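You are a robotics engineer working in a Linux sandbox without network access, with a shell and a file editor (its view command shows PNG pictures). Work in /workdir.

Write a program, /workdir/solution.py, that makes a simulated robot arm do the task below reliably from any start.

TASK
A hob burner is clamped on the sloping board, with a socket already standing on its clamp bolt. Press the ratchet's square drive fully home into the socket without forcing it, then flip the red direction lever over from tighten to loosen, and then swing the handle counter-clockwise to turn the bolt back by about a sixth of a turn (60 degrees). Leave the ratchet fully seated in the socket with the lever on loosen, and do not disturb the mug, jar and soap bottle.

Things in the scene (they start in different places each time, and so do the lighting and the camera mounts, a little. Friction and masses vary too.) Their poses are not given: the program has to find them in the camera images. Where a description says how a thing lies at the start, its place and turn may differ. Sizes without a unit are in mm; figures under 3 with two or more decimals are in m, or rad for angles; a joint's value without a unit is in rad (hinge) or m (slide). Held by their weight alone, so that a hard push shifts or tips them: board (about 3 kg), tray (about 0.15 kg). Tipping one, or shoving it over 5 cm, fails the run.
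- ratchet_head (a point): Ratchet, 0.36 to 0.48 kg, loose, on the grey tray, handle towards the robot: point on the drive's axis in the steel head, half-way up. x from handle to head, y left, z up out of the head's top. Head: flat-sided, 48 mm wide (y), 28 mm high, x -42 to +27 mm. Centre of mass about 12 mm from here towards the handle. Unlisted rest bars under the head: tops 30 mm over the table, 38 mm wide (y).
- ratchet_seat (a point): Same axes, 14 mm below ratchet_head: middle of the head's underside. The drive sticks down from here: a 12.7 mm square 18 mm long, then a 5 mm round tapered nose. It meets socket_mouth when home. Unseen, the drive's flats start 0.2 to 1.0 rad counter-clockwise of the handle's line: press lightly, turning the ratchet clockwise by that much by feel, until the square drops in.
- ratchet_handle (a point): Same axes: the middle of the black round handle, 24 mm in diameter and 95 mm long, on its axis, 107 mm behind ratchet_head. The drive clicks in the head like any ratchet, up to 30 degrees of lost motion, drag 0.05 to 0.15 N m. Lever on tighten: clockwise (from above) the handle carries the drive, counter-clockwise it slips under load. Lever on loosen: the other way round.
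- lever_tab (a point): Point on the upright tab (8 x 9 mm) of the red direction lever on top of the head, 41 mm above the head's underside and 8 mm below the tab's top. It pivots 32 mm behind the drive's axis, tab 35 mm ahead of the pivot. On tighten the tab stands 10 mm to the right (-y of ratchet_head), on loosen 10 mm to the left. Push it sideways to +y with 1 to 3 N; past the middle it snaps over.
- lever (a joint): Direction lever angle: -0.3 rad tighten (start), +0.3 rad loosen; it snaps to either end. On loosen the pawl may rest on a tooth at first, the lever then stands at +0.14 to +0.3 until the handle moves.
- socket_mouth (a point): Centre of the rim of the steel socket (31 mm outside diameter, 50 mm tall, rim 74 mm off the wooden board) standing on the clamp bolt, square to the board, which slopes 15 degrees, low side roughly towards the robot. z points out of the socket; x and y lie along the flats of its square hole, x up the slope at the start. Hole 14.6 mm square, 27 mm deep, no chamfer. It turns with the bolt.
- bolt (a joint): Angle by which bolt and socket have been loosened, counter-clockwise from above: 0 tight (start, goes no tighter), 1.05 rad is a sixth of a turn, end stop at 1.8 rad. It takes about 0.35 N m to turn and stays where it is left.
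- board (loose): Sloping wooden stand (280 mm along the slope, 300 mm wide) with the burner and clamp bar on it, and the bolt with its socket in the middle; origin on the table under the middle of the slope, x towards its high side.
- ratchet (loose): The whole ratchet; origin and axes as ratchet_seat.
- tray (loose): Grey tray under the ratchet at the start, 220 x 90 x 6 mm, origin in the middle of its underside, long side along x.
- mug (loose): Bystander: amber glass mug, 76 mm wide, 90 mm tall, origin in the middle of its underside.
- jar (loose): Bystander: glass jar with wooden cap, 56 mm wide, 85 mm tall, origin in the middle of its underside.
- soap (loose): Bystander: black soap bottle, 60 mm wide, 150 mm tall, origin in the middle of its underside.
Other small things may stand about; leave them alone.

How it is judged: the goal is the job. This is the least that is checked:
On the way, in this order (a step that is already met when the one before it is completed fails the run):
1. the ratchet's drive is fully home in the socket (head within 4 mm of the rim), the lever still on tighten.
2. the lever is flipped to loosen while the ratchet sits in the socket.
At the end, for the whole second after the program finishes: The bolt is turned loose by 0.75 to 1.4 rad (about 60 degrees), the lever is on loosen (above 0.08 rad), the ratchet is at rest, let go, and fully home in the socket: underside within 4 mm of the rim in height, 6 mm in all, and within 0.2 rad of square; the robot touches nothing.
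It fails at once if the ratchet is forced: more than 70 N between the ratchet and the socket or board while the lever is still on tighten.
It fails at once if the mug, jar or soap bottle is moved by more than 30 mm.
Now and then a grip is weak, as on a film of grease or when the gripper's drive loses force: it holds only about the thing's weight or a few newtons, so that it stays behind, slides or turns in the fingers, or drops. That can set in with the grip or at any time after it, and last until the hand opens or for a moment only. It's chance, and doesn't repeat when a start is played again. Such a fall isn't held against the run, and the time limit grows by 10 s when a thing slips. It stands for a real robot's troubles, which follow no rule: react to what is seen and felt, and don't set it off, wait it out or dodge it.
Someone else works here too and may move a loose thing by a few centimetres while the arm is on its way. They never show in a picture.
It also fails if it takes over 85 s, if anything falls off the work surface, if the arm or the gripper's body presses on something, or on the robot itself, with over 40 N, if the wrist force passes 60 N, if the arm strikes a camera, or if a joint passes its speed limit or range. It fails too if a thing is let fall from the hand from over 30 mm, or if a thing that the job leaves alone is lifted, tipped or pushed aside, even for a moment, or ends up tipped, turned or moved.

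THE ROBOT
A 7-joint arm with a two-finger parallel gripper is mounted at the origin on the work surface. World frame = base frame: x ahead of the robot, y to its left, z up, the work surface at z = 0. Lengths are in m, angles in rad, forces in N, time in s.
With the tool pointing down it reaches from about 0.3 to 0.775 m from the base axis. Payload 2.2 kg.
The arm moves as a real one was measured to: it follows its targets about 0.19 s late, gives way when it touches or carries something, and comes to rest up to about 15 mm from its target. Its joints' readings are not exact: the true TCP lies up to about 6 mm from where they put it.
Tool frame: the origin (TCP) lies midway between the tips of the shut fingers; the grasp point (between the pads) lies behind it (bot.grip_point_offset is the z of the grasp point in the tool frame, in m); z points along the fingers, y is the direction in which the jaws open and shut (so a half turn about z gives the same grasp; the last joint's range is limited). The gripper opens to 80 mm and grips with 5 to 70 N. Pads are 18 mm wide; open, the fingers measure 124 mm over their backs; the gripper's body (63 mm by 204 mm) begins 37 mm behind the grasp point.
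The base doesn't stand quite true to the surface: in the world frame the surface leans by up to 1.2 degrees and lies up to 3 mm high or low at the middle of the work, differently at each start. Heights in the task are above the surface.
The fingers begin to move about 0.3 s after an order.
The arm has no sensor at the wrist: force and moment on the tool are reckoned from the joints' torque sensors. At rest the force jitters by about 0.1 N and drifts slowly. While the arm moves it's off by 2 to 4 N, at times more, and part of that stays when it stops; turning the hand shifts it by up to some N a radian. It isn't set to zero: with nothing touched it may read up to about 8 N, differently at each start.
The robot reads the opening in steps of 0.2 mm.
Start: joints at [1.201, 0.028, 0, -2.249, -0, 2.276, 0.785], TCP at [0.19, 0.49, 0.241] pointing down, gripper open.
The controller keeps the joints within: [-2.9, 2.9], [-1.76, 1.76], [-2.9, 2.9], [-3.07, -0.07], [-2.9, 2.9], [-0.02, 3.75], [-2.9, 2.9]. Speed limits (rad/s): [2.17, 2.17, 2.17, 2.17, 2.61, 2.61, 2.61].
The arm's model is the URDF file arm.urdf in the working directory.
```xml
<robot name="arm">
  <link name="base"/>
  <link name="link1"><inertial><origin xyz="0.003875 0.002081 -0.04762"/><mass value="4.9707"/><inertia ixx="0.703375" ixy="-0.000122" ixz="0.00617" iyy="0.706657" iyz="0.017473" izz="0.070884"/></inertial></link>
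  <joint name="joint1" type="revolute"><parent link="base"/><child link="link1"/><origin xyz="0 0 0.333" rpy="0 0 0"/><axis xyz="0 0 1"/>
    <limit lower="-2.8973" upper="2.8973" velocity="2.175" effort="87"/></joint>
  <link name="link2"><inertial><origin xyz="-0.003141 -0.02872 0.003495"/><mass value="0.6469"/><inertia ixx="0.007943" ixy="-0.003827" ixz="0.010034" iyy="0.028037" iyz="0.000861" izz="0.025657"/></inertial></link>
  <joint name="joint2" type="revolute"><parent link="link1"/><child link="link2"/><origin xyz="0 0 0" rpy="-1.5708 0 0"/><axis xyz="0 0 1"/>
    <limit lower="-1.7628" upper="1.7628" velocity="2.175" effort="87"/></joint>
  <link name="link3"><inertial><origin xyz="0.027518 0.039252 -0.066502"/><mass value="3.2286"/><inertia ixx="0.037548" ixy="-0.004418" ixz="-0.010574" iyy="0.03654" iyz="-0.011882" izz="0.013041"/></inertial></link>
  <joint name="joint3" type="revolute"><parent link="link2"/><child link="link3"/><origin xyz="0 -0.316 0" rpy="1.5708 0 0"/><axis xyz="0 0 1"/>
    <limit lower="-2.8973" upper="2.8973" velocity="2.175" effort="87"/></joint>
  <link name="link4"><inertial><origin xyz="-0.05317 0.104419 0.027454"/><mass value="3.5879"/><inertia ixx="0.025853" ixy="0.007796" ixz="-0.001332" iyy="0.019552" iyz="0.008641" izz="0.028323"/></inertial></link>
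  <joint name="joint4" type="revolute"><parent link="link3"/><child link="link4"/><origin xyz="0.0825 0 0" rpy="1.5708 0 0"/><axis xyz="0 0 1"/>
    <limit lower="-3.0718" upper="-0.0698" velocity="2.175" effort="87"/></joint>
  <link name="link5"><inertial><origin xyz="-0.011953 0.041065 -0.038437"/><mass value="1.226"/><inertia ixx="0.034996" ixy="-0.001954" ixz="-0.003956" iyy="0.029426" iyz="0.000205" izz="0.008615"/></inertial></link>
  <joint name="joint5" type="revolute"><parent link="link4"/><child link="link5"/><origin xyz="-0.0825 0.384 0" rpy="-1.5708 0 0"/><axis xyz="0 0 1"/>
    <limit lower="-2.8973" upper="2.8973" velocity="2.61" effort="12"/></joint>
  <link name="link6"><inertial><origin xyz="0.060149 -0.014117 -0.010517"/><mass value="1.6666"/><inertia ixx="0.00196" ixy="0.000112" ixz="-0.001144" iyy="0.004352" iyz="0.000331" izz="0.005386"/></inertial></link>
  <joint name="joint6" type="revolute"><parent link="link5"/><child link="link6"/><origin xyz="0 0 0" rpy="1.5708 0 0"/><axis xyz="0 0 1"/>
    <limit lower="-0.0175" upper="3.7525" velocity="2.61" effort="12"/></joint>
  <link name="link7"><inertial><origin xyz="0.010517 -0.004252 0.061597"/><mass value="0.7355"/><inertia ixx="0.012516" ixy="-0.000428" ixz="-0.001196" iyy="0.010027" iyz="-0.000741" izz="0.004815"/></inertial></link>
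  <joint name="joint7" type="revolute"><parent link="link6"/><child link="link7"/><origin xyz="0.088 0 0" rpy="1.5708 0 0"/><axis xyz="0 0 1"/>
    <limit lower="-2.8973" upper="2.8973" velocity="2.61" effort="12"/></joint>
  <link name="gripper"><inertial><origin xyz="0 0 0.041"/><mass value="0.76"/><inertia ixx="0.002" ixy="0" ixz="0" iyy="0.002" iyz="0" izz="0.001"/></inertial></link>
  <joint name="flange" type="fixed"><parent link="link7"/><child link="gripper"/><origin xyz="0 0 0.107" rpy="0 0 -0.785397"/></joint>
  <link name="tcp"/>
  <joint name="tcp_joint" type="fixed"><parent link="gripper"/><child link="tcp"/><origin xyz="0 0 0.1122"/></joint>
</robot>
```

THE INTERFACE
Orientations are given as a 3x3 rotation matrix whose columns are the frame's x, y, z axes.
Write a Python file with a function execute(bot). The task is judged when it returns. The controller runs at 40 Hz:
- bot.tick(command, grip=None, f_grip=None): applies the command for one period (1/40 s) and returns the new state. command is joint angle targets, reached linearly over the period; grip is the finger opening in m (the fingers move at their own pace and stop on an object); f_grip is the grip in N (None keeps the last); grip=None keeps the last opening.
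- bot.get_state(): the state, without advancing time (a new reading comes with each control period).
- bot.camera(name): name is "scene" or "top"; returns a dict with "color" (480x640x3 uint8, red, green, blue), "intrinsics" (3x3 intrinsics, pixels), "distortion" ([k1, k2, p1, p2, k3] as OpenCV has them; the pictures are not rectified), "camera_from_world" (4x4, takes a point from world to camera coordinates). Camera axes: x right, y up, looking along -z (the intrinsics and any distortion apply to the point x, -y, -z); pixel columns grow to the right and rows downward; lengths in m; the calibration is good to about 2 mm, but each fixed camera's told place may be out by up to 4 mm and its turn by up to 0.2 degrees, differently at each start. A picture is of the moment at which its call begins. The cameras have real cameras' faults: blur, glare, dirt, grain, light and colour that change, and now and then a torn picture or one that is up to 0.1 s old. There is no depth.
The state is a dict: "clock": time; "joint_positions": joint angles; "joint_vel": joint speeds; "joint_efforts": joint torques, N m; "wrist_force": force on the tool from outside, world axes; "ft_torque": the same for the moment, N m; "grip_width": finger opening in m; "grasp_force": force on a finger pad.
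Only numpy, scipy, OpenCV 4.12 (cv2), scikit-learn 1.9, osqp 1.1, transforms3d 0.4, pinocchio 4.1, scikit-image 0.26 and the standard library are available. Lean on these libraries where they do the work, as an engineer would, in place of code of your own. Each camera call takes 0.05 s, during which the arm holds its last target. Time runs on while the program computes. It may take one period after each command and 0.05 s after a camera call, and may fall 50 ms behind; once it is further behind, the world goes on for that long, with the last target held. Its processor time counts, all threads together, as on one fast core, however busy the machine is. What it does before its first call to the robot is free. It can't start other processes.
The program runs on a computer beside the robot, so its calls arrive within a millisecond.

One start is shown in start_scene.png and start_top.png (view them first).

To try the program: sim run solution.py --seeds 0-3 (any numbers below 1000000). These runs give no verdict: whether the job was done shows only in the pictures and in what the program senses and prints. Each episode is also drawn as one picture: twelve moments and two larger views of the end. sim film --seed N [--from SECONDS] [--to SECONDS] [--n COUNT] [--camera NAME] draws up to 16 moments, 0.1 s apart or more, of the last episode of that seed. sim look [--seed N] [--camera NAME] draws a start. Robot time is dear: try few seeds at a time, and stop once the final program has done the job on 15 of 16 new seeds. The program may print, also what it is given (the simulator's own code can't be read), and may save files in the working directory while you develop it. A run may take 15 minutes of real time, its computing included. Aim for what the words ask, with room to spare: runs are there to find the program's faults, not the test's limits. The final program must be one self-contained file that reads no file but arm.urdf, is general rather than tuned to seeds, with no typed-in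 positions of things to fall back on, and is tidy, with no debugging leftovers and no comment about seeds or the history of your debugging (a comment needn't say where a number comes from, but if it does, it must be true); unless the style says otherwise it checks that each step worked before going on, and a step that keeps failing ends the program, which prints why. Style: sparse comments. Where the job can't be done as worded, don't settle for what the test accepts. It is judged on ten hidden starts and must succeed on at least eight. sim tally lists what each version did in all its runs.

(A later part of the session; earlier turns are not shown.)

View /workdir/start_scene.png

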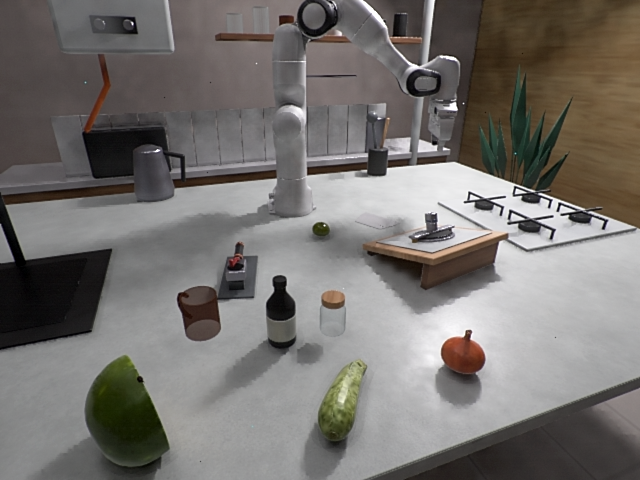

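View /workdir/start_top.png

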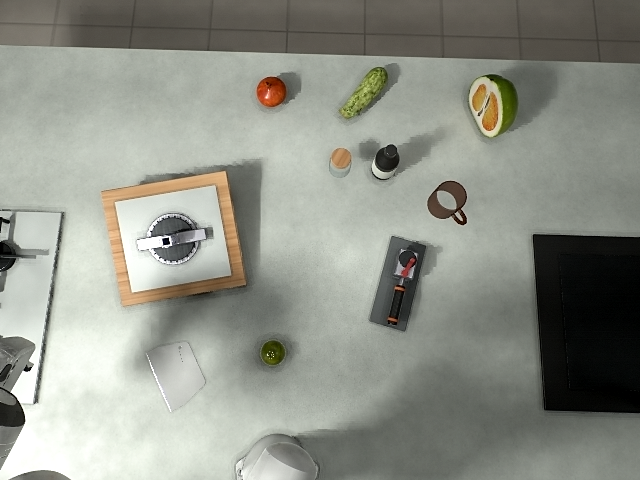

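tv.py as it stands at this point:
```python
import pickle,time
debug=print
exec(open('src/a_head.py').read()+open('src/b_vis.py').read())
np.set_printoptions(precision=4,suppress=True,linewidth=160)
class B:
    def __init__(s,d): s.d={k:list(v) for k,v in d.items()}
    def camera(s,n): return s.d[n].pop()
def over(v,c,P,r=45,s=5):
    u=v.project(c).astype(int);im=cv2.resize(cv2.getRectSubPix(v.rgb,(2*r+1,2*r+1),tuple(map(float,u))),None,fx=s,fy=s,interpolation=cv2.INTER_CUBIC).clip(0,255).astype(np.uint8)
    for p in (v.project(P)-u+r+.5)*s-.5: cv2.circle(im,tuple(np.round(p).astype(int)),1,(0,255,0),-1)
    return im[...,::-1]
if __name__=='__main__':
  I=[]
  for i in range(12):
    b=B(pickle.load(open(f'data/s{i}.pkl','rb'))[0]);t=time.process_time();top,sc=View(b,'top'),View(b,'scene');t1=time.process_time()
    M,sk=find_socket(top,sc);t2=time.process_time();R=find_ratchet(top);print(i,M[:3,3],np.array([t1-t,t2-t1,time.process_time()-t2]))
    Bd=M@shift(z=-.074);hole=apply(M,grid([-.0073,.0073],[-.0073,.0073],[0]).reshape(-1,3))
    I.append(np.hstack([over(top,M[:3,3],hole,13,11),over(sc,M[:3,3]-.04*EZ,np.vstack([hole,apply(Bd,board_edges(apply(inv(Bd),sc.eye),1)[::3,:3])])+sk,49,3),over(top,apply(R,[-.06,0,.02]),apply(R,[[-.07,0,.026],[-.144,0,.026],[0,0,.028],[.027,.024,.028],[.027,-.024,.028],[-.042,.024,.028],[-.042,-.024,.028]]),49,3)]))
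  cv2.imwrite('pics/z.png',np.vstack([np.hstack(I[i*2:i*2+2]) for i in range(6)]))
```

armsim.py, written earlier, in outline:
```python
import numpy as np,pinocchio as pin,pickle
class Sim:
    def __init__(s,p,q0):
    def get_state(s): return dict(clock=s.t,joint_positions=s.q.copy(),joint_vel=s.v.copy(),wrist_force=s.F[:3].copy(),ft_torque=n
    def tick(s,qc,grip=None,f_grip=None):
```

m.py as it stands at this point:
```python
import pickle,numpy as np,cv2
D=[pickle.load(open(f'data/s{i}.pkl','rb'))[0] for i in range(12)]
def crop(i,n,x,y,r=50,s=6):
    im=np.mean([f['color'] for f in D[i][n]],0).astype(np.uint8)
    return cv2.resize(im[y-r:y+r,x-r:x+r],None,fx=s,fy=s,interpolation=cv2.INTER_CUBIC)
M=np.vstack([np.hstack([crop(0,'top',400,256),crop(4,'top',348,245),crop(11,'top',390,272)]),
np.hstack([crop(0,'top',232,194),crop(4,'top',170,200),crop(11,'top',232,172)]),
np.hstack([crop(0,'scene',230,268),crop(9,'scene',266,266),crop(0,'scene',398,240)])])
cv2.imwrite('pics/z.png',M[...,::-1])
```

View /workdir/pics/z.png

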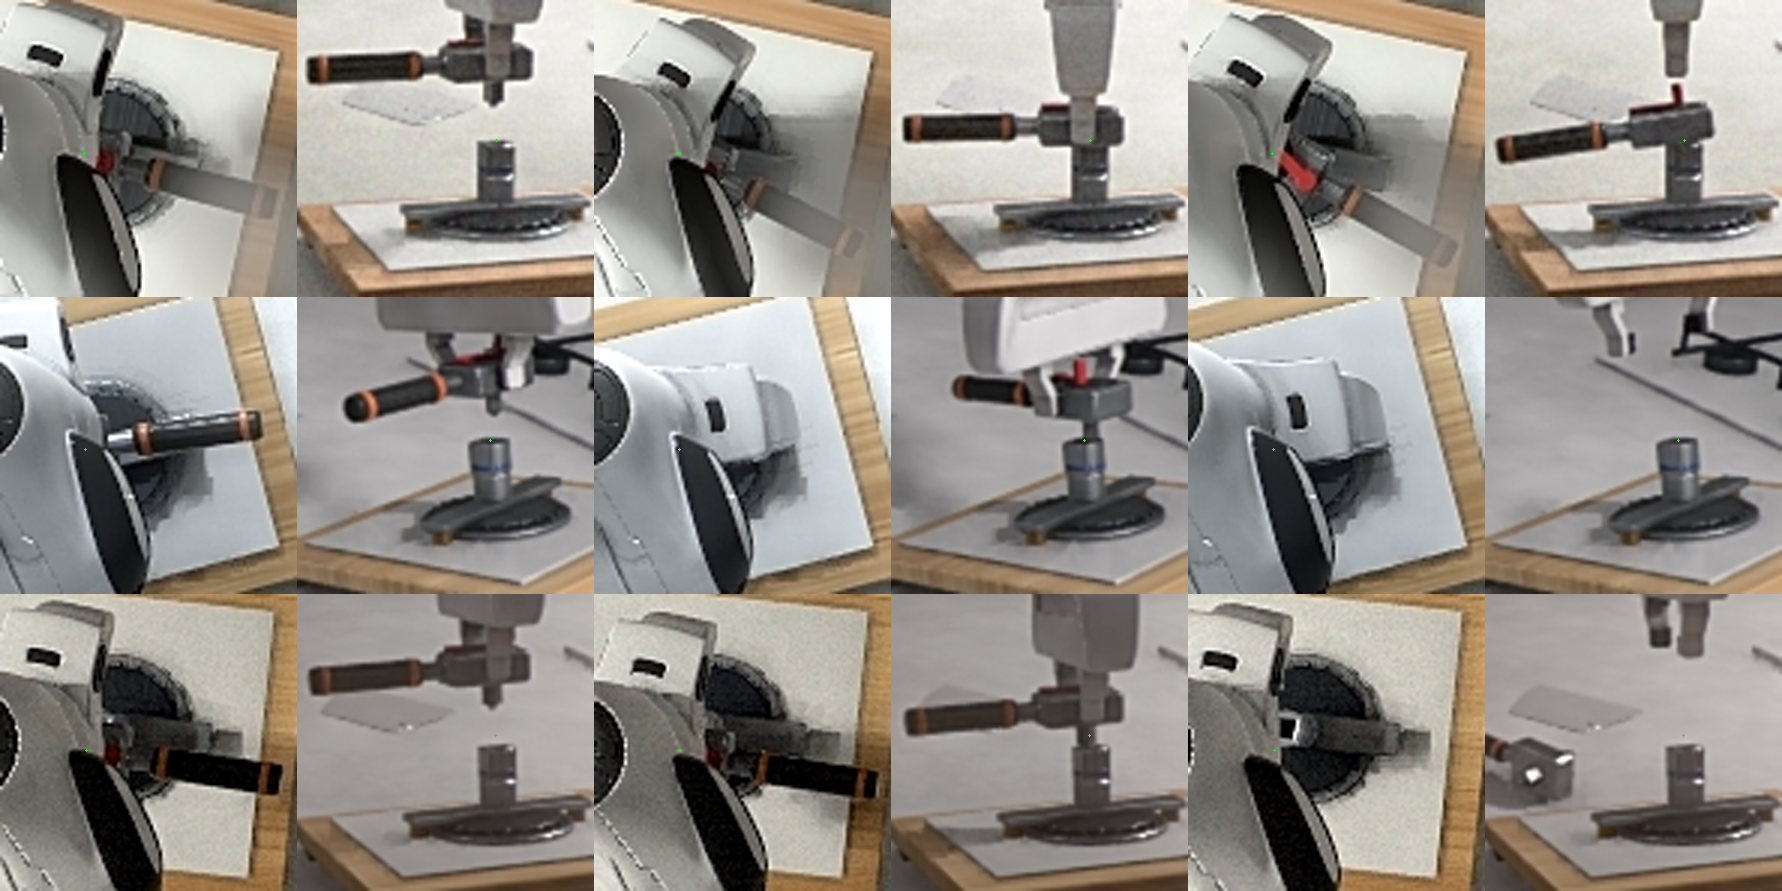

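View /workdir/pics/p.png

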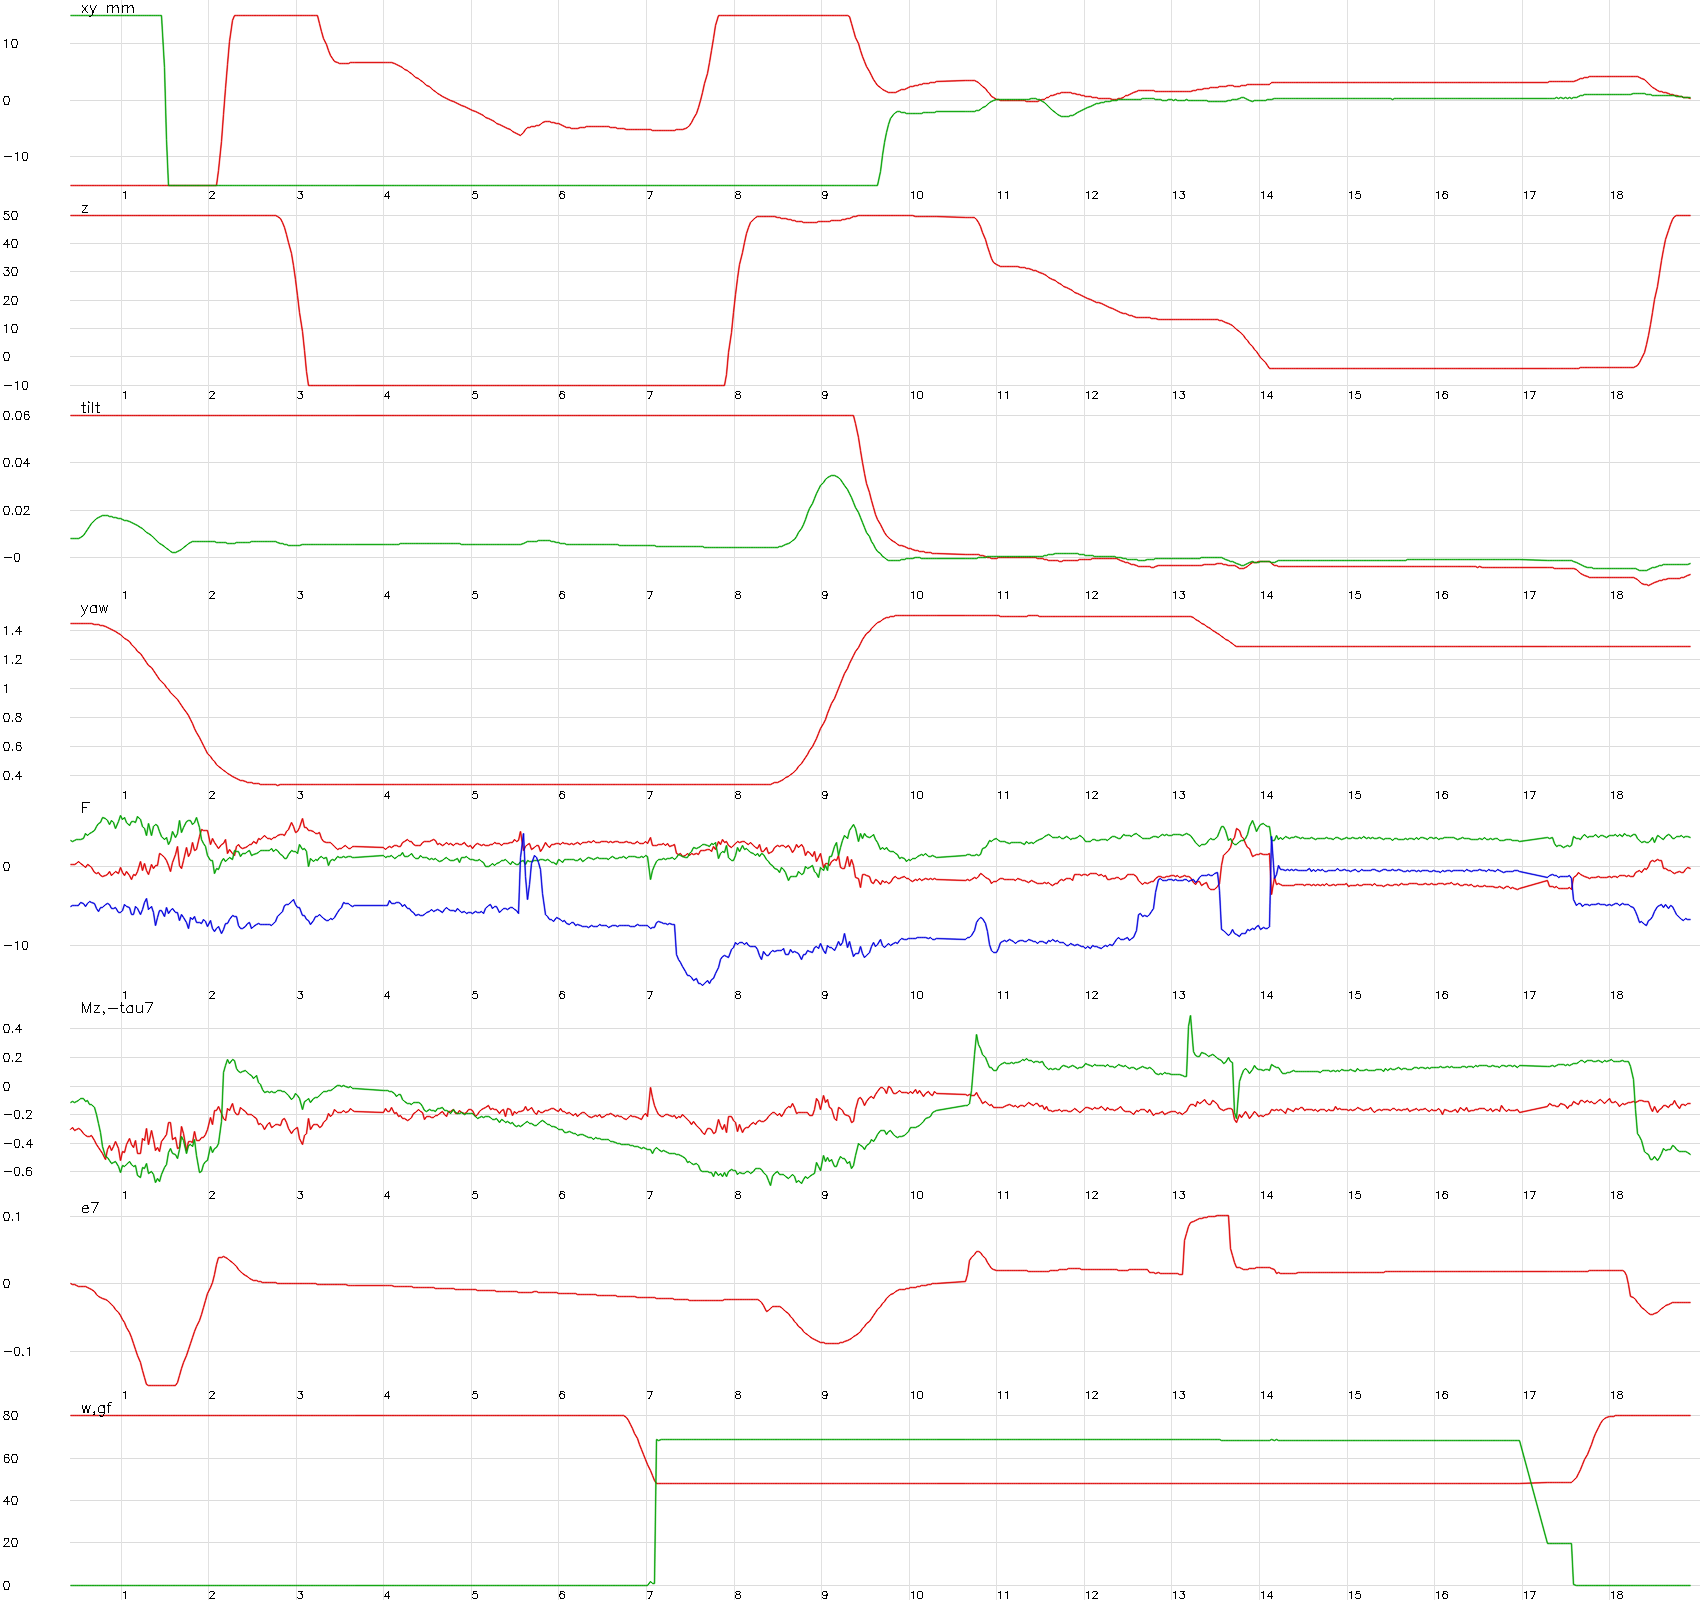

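```bash
cd /workdir; cat > ov.py <<'E'
import sys,pickle,itertools
from tv import *
from armsim import m,d,tc
def fk(q): pin.framesForwardKinematics(m,d,q);return d.oMf[tc].homogeneous
rows=[]
for key in sys.argv[1:]:
    L,I,K=pickle.load(open(f'data/r{key}.pkl','rb'));r=[];V={}
    for (t,n),g in itertools.groupby(I,lambda x:x[:2]): V.setdefault(t,{})[n]=View(B({n:[x[2] for x in g]}),n)
    for t in sorted(V)[2:4]:
        s=[s for q,s in L if s['clock']<=t][-1];e=fk(s['joint_positions'])@K['hold']
        T=locate_held(V[t]['top'],V[t]['scene'],K['skew'],e);print(key,t,(inv(K['mouth'])@T)[:3,3],(inv(e)@T)[:3,3])
        P=apply(T,np.vstack([grid([-.042,.027],[-.024,.024],[0,.028]).reshape(-1,3),[[0,0,-.018],[0,0,-.023],[-.07,0,.014],[-.144,0,.014]]]))
        P=np.vstack([P,apply(K['mouth'],[[.0155*np.cos(a),.0155*np.sin(a),0] for a in np.arange(0,6.2,.785)])])
        r.append(over(V[t]['scene'],apply(T,[-.05,0,0]),P+K['skew'],40,8))
    r.append(over(V[sorted(V)[1]]['scene'],np.array([.52,-.29,.06]),P+K['skew'],40,8))
    rows.append(np.hstack(r))
cv2.imwrite('pics/z.png',np.vstack(rows))
E
python ov.py 73040 52283 53609
```

View /workdir/pics/z.png

View /workdir/pics/p2.png

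```text
held [ 0.002 -0.002  0.006] 1.6387462615966797 [-0.0006  0.     -0.0011  0.0099  0.0008] [np.float32(0.8702079), np.float32(0.97809213)]
73040 10.3167 [ 0.0032 -0.0021  0.0494] [-0.0018 -0.0039  0.0041]
held [ 0.    -0.002  0.006] 1.496518349647522 [-0.0005 -0.0014 -0.0009  0.0113  0.0007] [np.float32(0.8440499), np.float32(0.9883893)]
73040 16.9667 [ 0.0026 -0.0005 -0.0035] [-0.0017 -0.0039  0.0048]
held [-0.01   0.012 -0.004] 1.6362242698669434 [ 0.0004 -0.0003 -0.0007 -0.0006 -0.0034] [np.float32(0.88168615), np.float32(1.0)]
52283 11.3917 [-0.0076  0.0134  0.0421] [ 0.0137  0.0085 -0.0029]
held [ 0.016 -0.004  0.008] 0.974368941783905 [ 0.0019  0.0004 -0.0011  0.0196  0.001 ] [np.float32(0.25687236), np.float32(0.81666666)]
52283 17.6167 [ 0.029  -0.0193  0.0296] [ 0.018  -0.007   0.0032]
held [ 0.002 -0.002  0.   ] 1.7918653249740601 [-0.0003 -0.0019 -0.0001 -0.0098  0.0013] [np.float32(0.96666664), np.float32(0.97589004)]
53609 10.025 [ 0.0038 -0.0016  0.0442] [-0.0017 -0.0043 -0.0007]
held [ 0.004 -0.004  0.   ] 1.7069145917892454 [ 0.0009  0.0003  0.0007 -0.008   0.0013] [np.float32(0.95), np.float32(0.9689548)]
53609 18.1 [-0.0005 -0.0006  0.0093] [-0.0019 -0.0045 -0.0005]
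```

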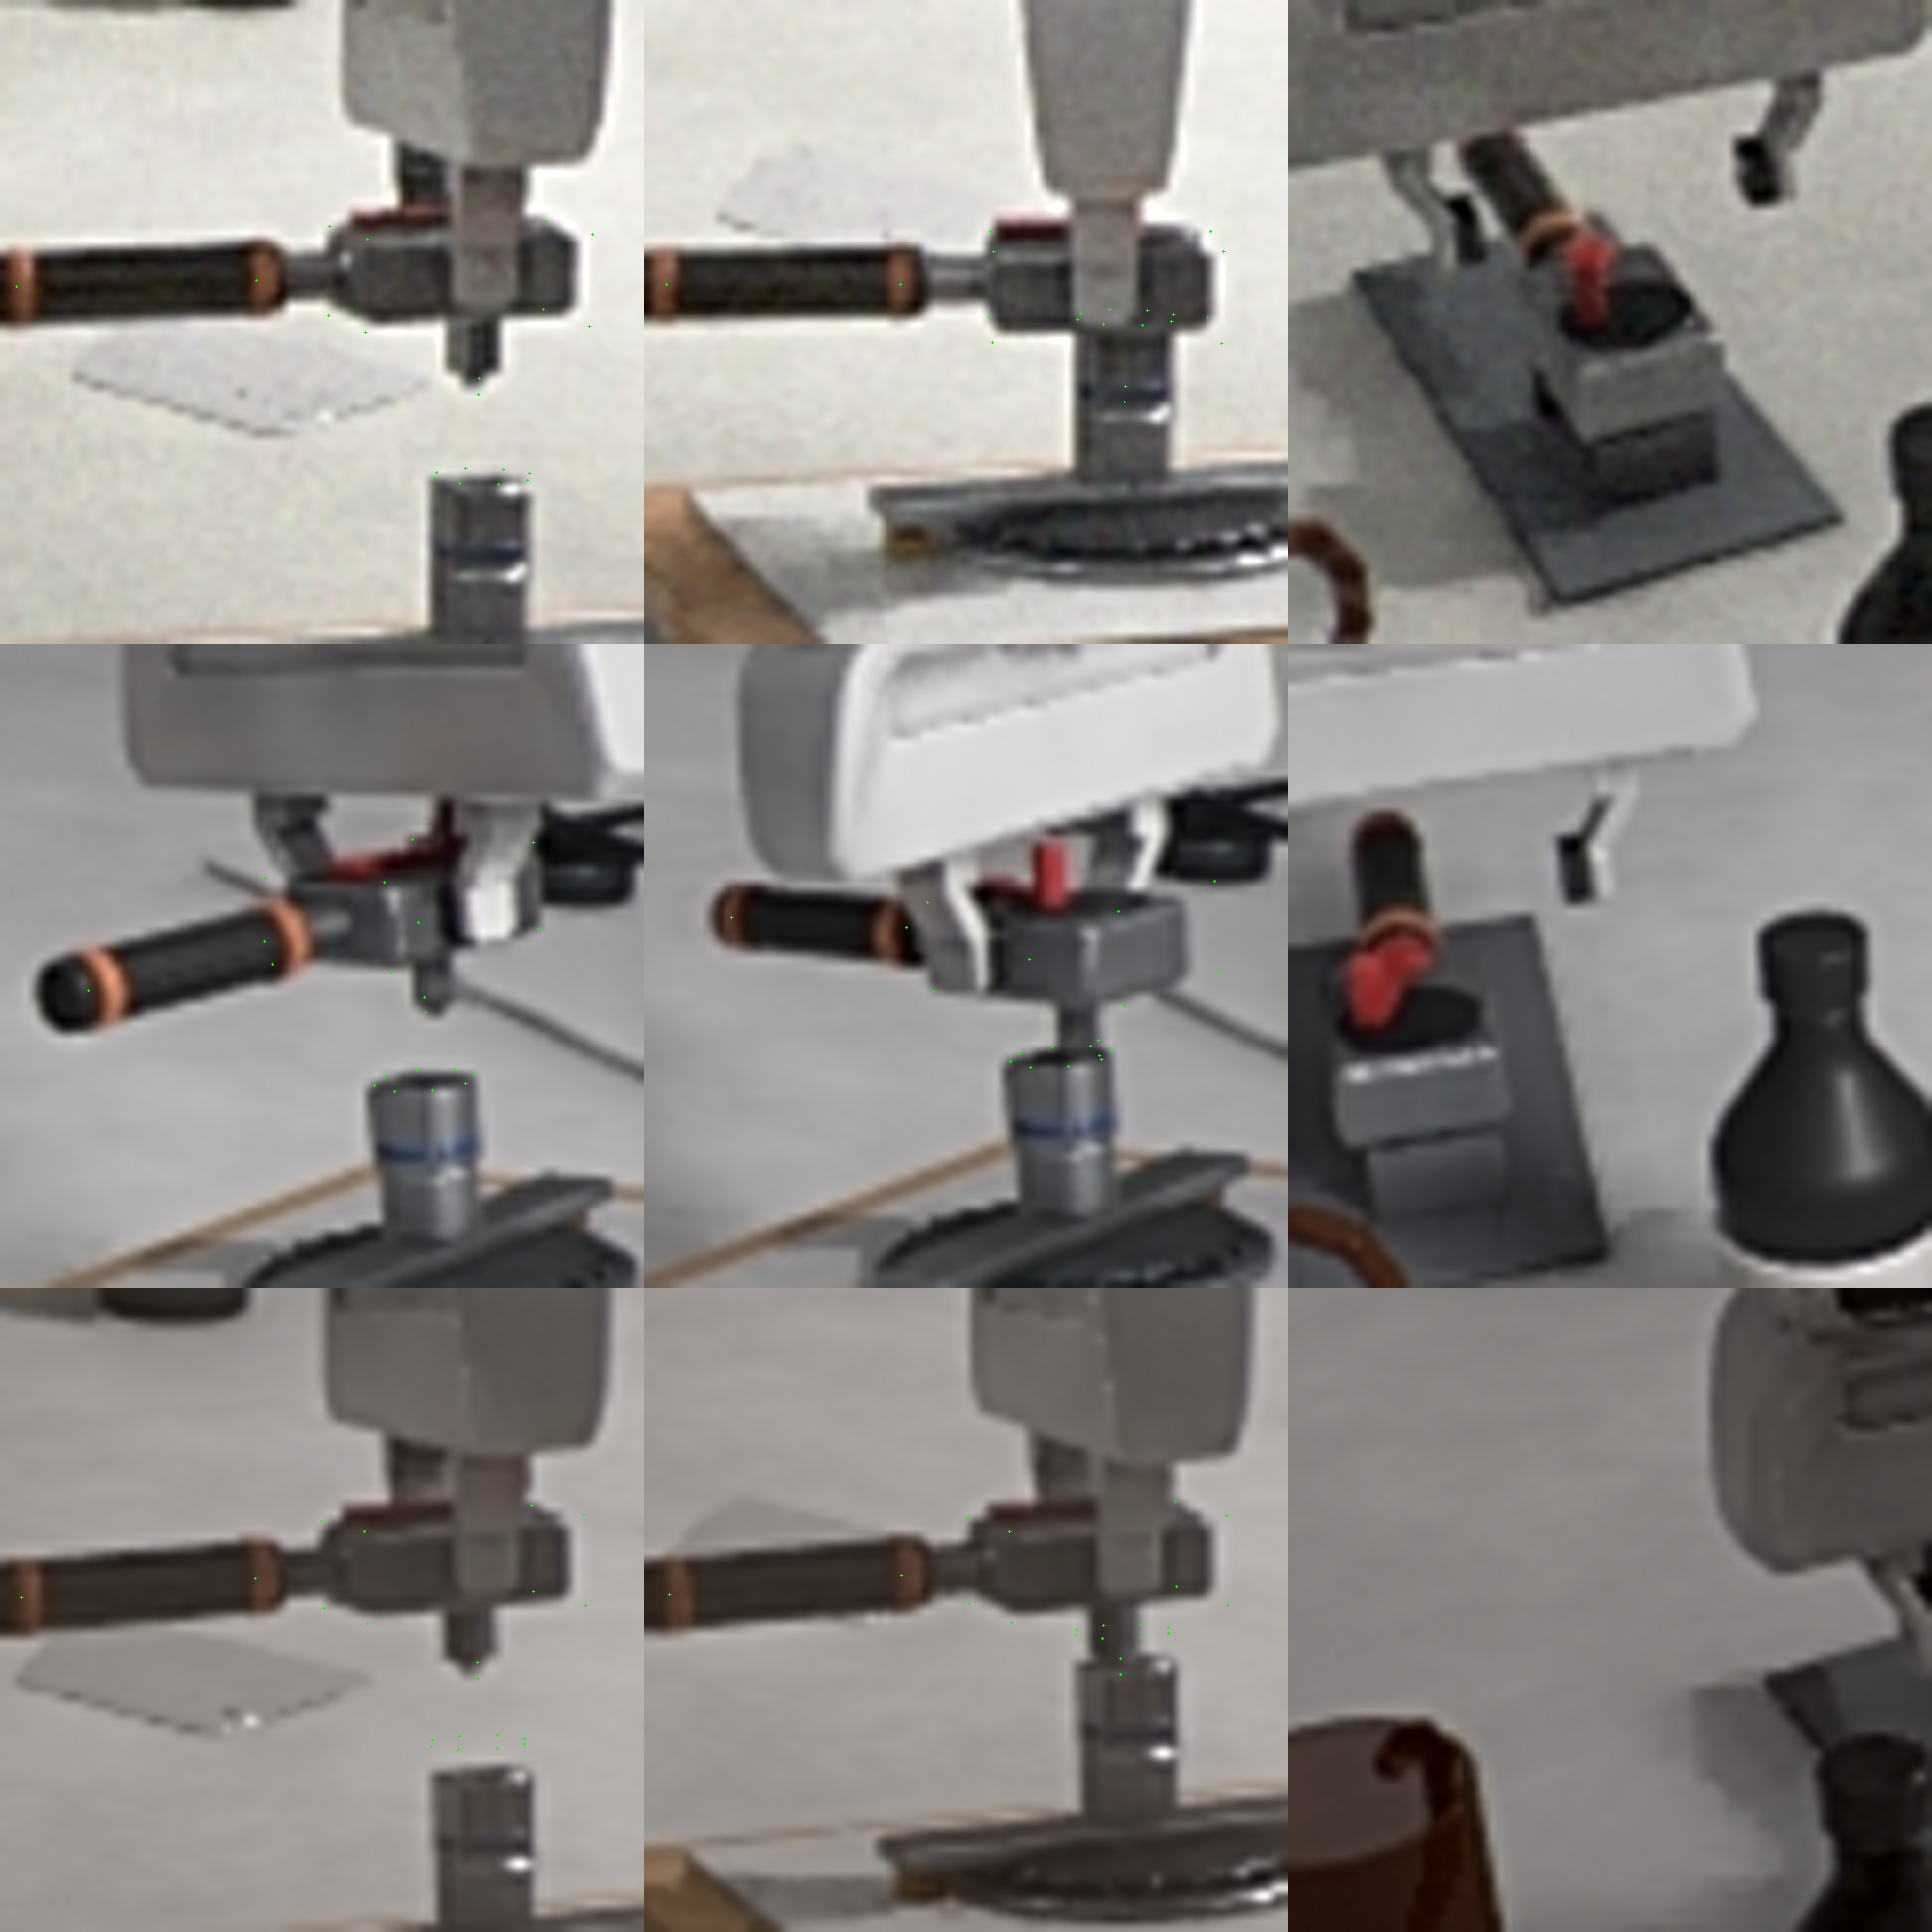

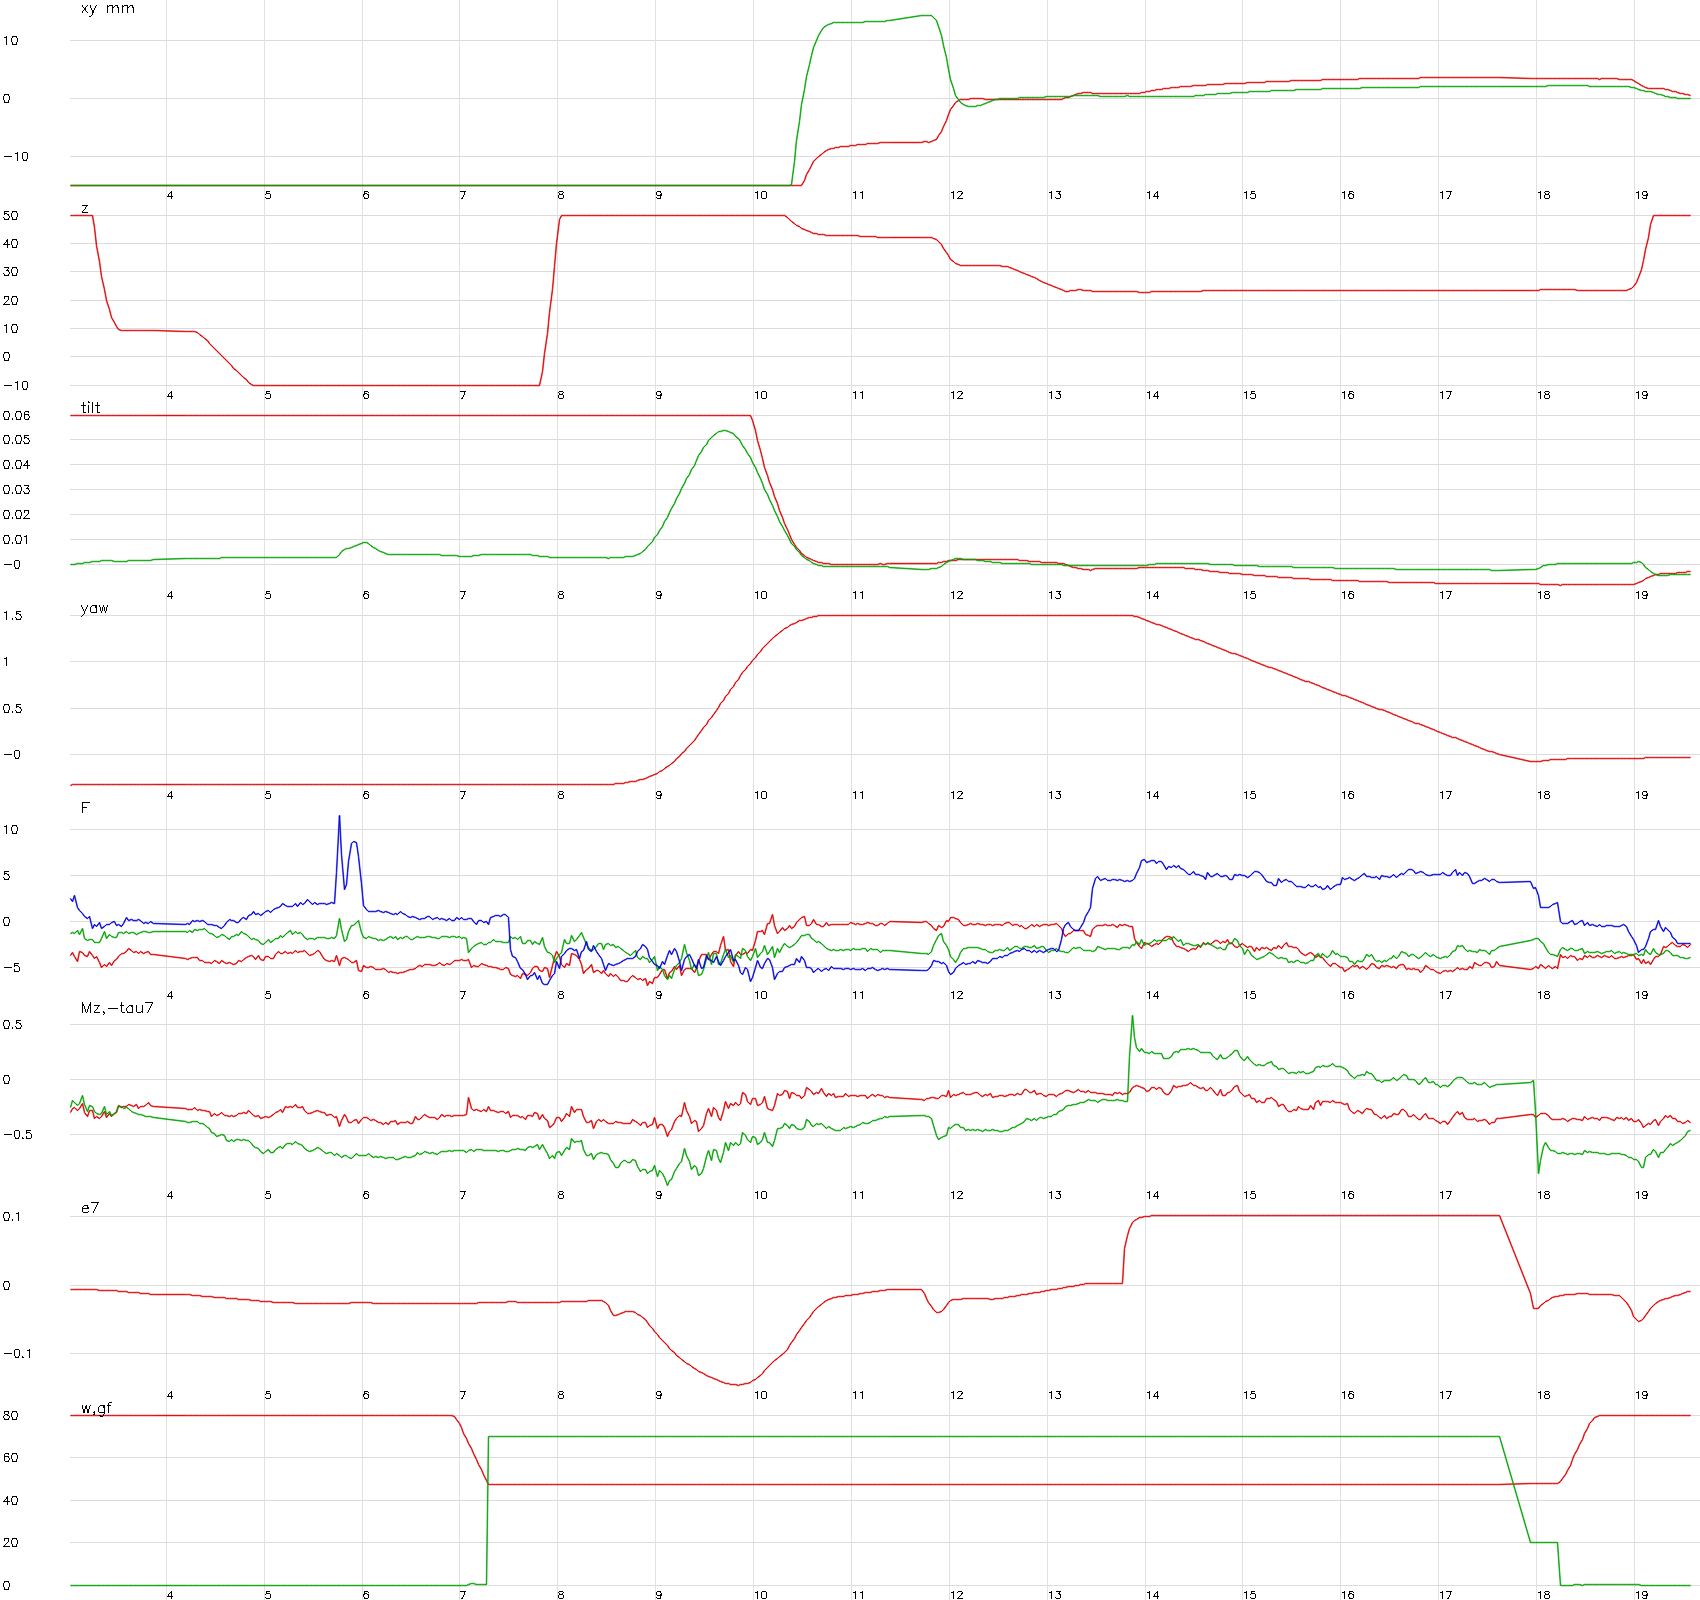

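```bash
cd /workdir; cat > ov2.py <<'E'
import sys,pickle,itertools
from tv import *
from armsim import m,d,tc
def fk(q): pin.framesForwardKinematics(m,d,q);return d.oMf[tc].homogeneous
rows=[]
for key in sys.argv[1:]:
    L,I,K=pickle.load(open(f'data/r{key}.pkl','rb'));r=[];V={}
    for (t,n),g in itertools.groupby(I,lambda x:x[:2]): V.setdefault(t,{})[n]=View(B({n:[x[2] for x in g]}),n)
    t=sorted(V)[2];top,sc=V[t]['top'],V[t]['scene'];sk=K['skew']
    s=[s for q,s in L if s['clock']<=t][-1];e=fk(s['joint_positions'])@K['hold']
    T=locate_held(top,sc,sk,e);T[:3,:3]=e[:3,:3]
    ed=[handle_edges(apply(inv(T),v.eye)) for v in (top,sc)]
    f=lambda x:T@shift(*x[:3])@shift(-.107)@turn([0,x[3],x[4]])@shift(.107)
    x,su=fit_edges([top,sc],ed,lambda x:(f(x),shift(*sk)@f(x)),np.array([.01,.01,.01,.1,.1]),(2,2,1.5));print(x,su,(inv(e)@f(x))[:3,3]);T=f(x)
    P=np.vstack([grid([-.042,.027],[-.024,.024],[0,.028]).reshape(-1,3),[[0,0,-.018],[0,0,-.023]]])
    r.append(over(sc,apply(T,[-.06,0,0]),apply(T,np.vstack([P,ed[1][:,:3]]))+sk,45,7))
    r.append(over(top,apply(T,[-.08,0,0]),apply(T,np.vstack([P,ed[0][:,:3]])),45,7))
    top=V[0]['top'];T=find_ratchet(top);r.append(over(top,apply(T,[-.06,0,0]),apply(T,np.vstack([P,handle_edges(apply(inv(T),top.eye))[:,:3]])),45,7))
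    rows.append(np.hstack(r))
cv2.imwrite('pics/z.png',np.vstack(rows))
E
python ov2.py 73040 52283 53609
```

View /workdir/pics/z.png

```text
held [ 0.002 -0.002  0.006] 1.6387462615966797 [-0.0006  0.     -0.0011  0.0099  0.0008] [np.float32(0.8702079), np.float32(0.97809213)]
[-0.0005  0.0001  0.001   0.0304  0.0285] [np.float32(0.85207295), np.float32(0.98333335)] [-0.0023 -0.0007  0.0019]
ratchet [ 0.5246 -0.2868  0.03    0.085 ] 0.8441327671197998
held [-0.01   0.012 -0.004] 1.6362242698669434 [ 0.0004 -0.0003 -0.0007 -0.0006 -0.0034] [np.float32(0.88168615), np.float32(1.0)]
[ 0.0001 -0.0001  0.     -0.004  -0.0559] [np.float32(0.9995984), np.float32(1.0)] [ 0.0137  0.0024 -0.0025]
ratchet [ 0.5152 -0.3442  0.03   -0.08  ] 0.8621318412496347
held [ 0.002 -0.002  0.   ] 1.7918653249740601 [-0.0003 -0.0019 -0.0001 -0.0098  0.0013] [np.float32(0.96666664), np.float32(0.97589004)]
[-0.0001  0.0001 -0.0009 -0.0098  0.0377] [np.float32(1.0), np.float32(0.9782754)] [-0.0019 -0.0002 -0.0005]
ratchet [ 0.6296 -0.1747  0.03    0.09  ] 0.8471283658167712
```

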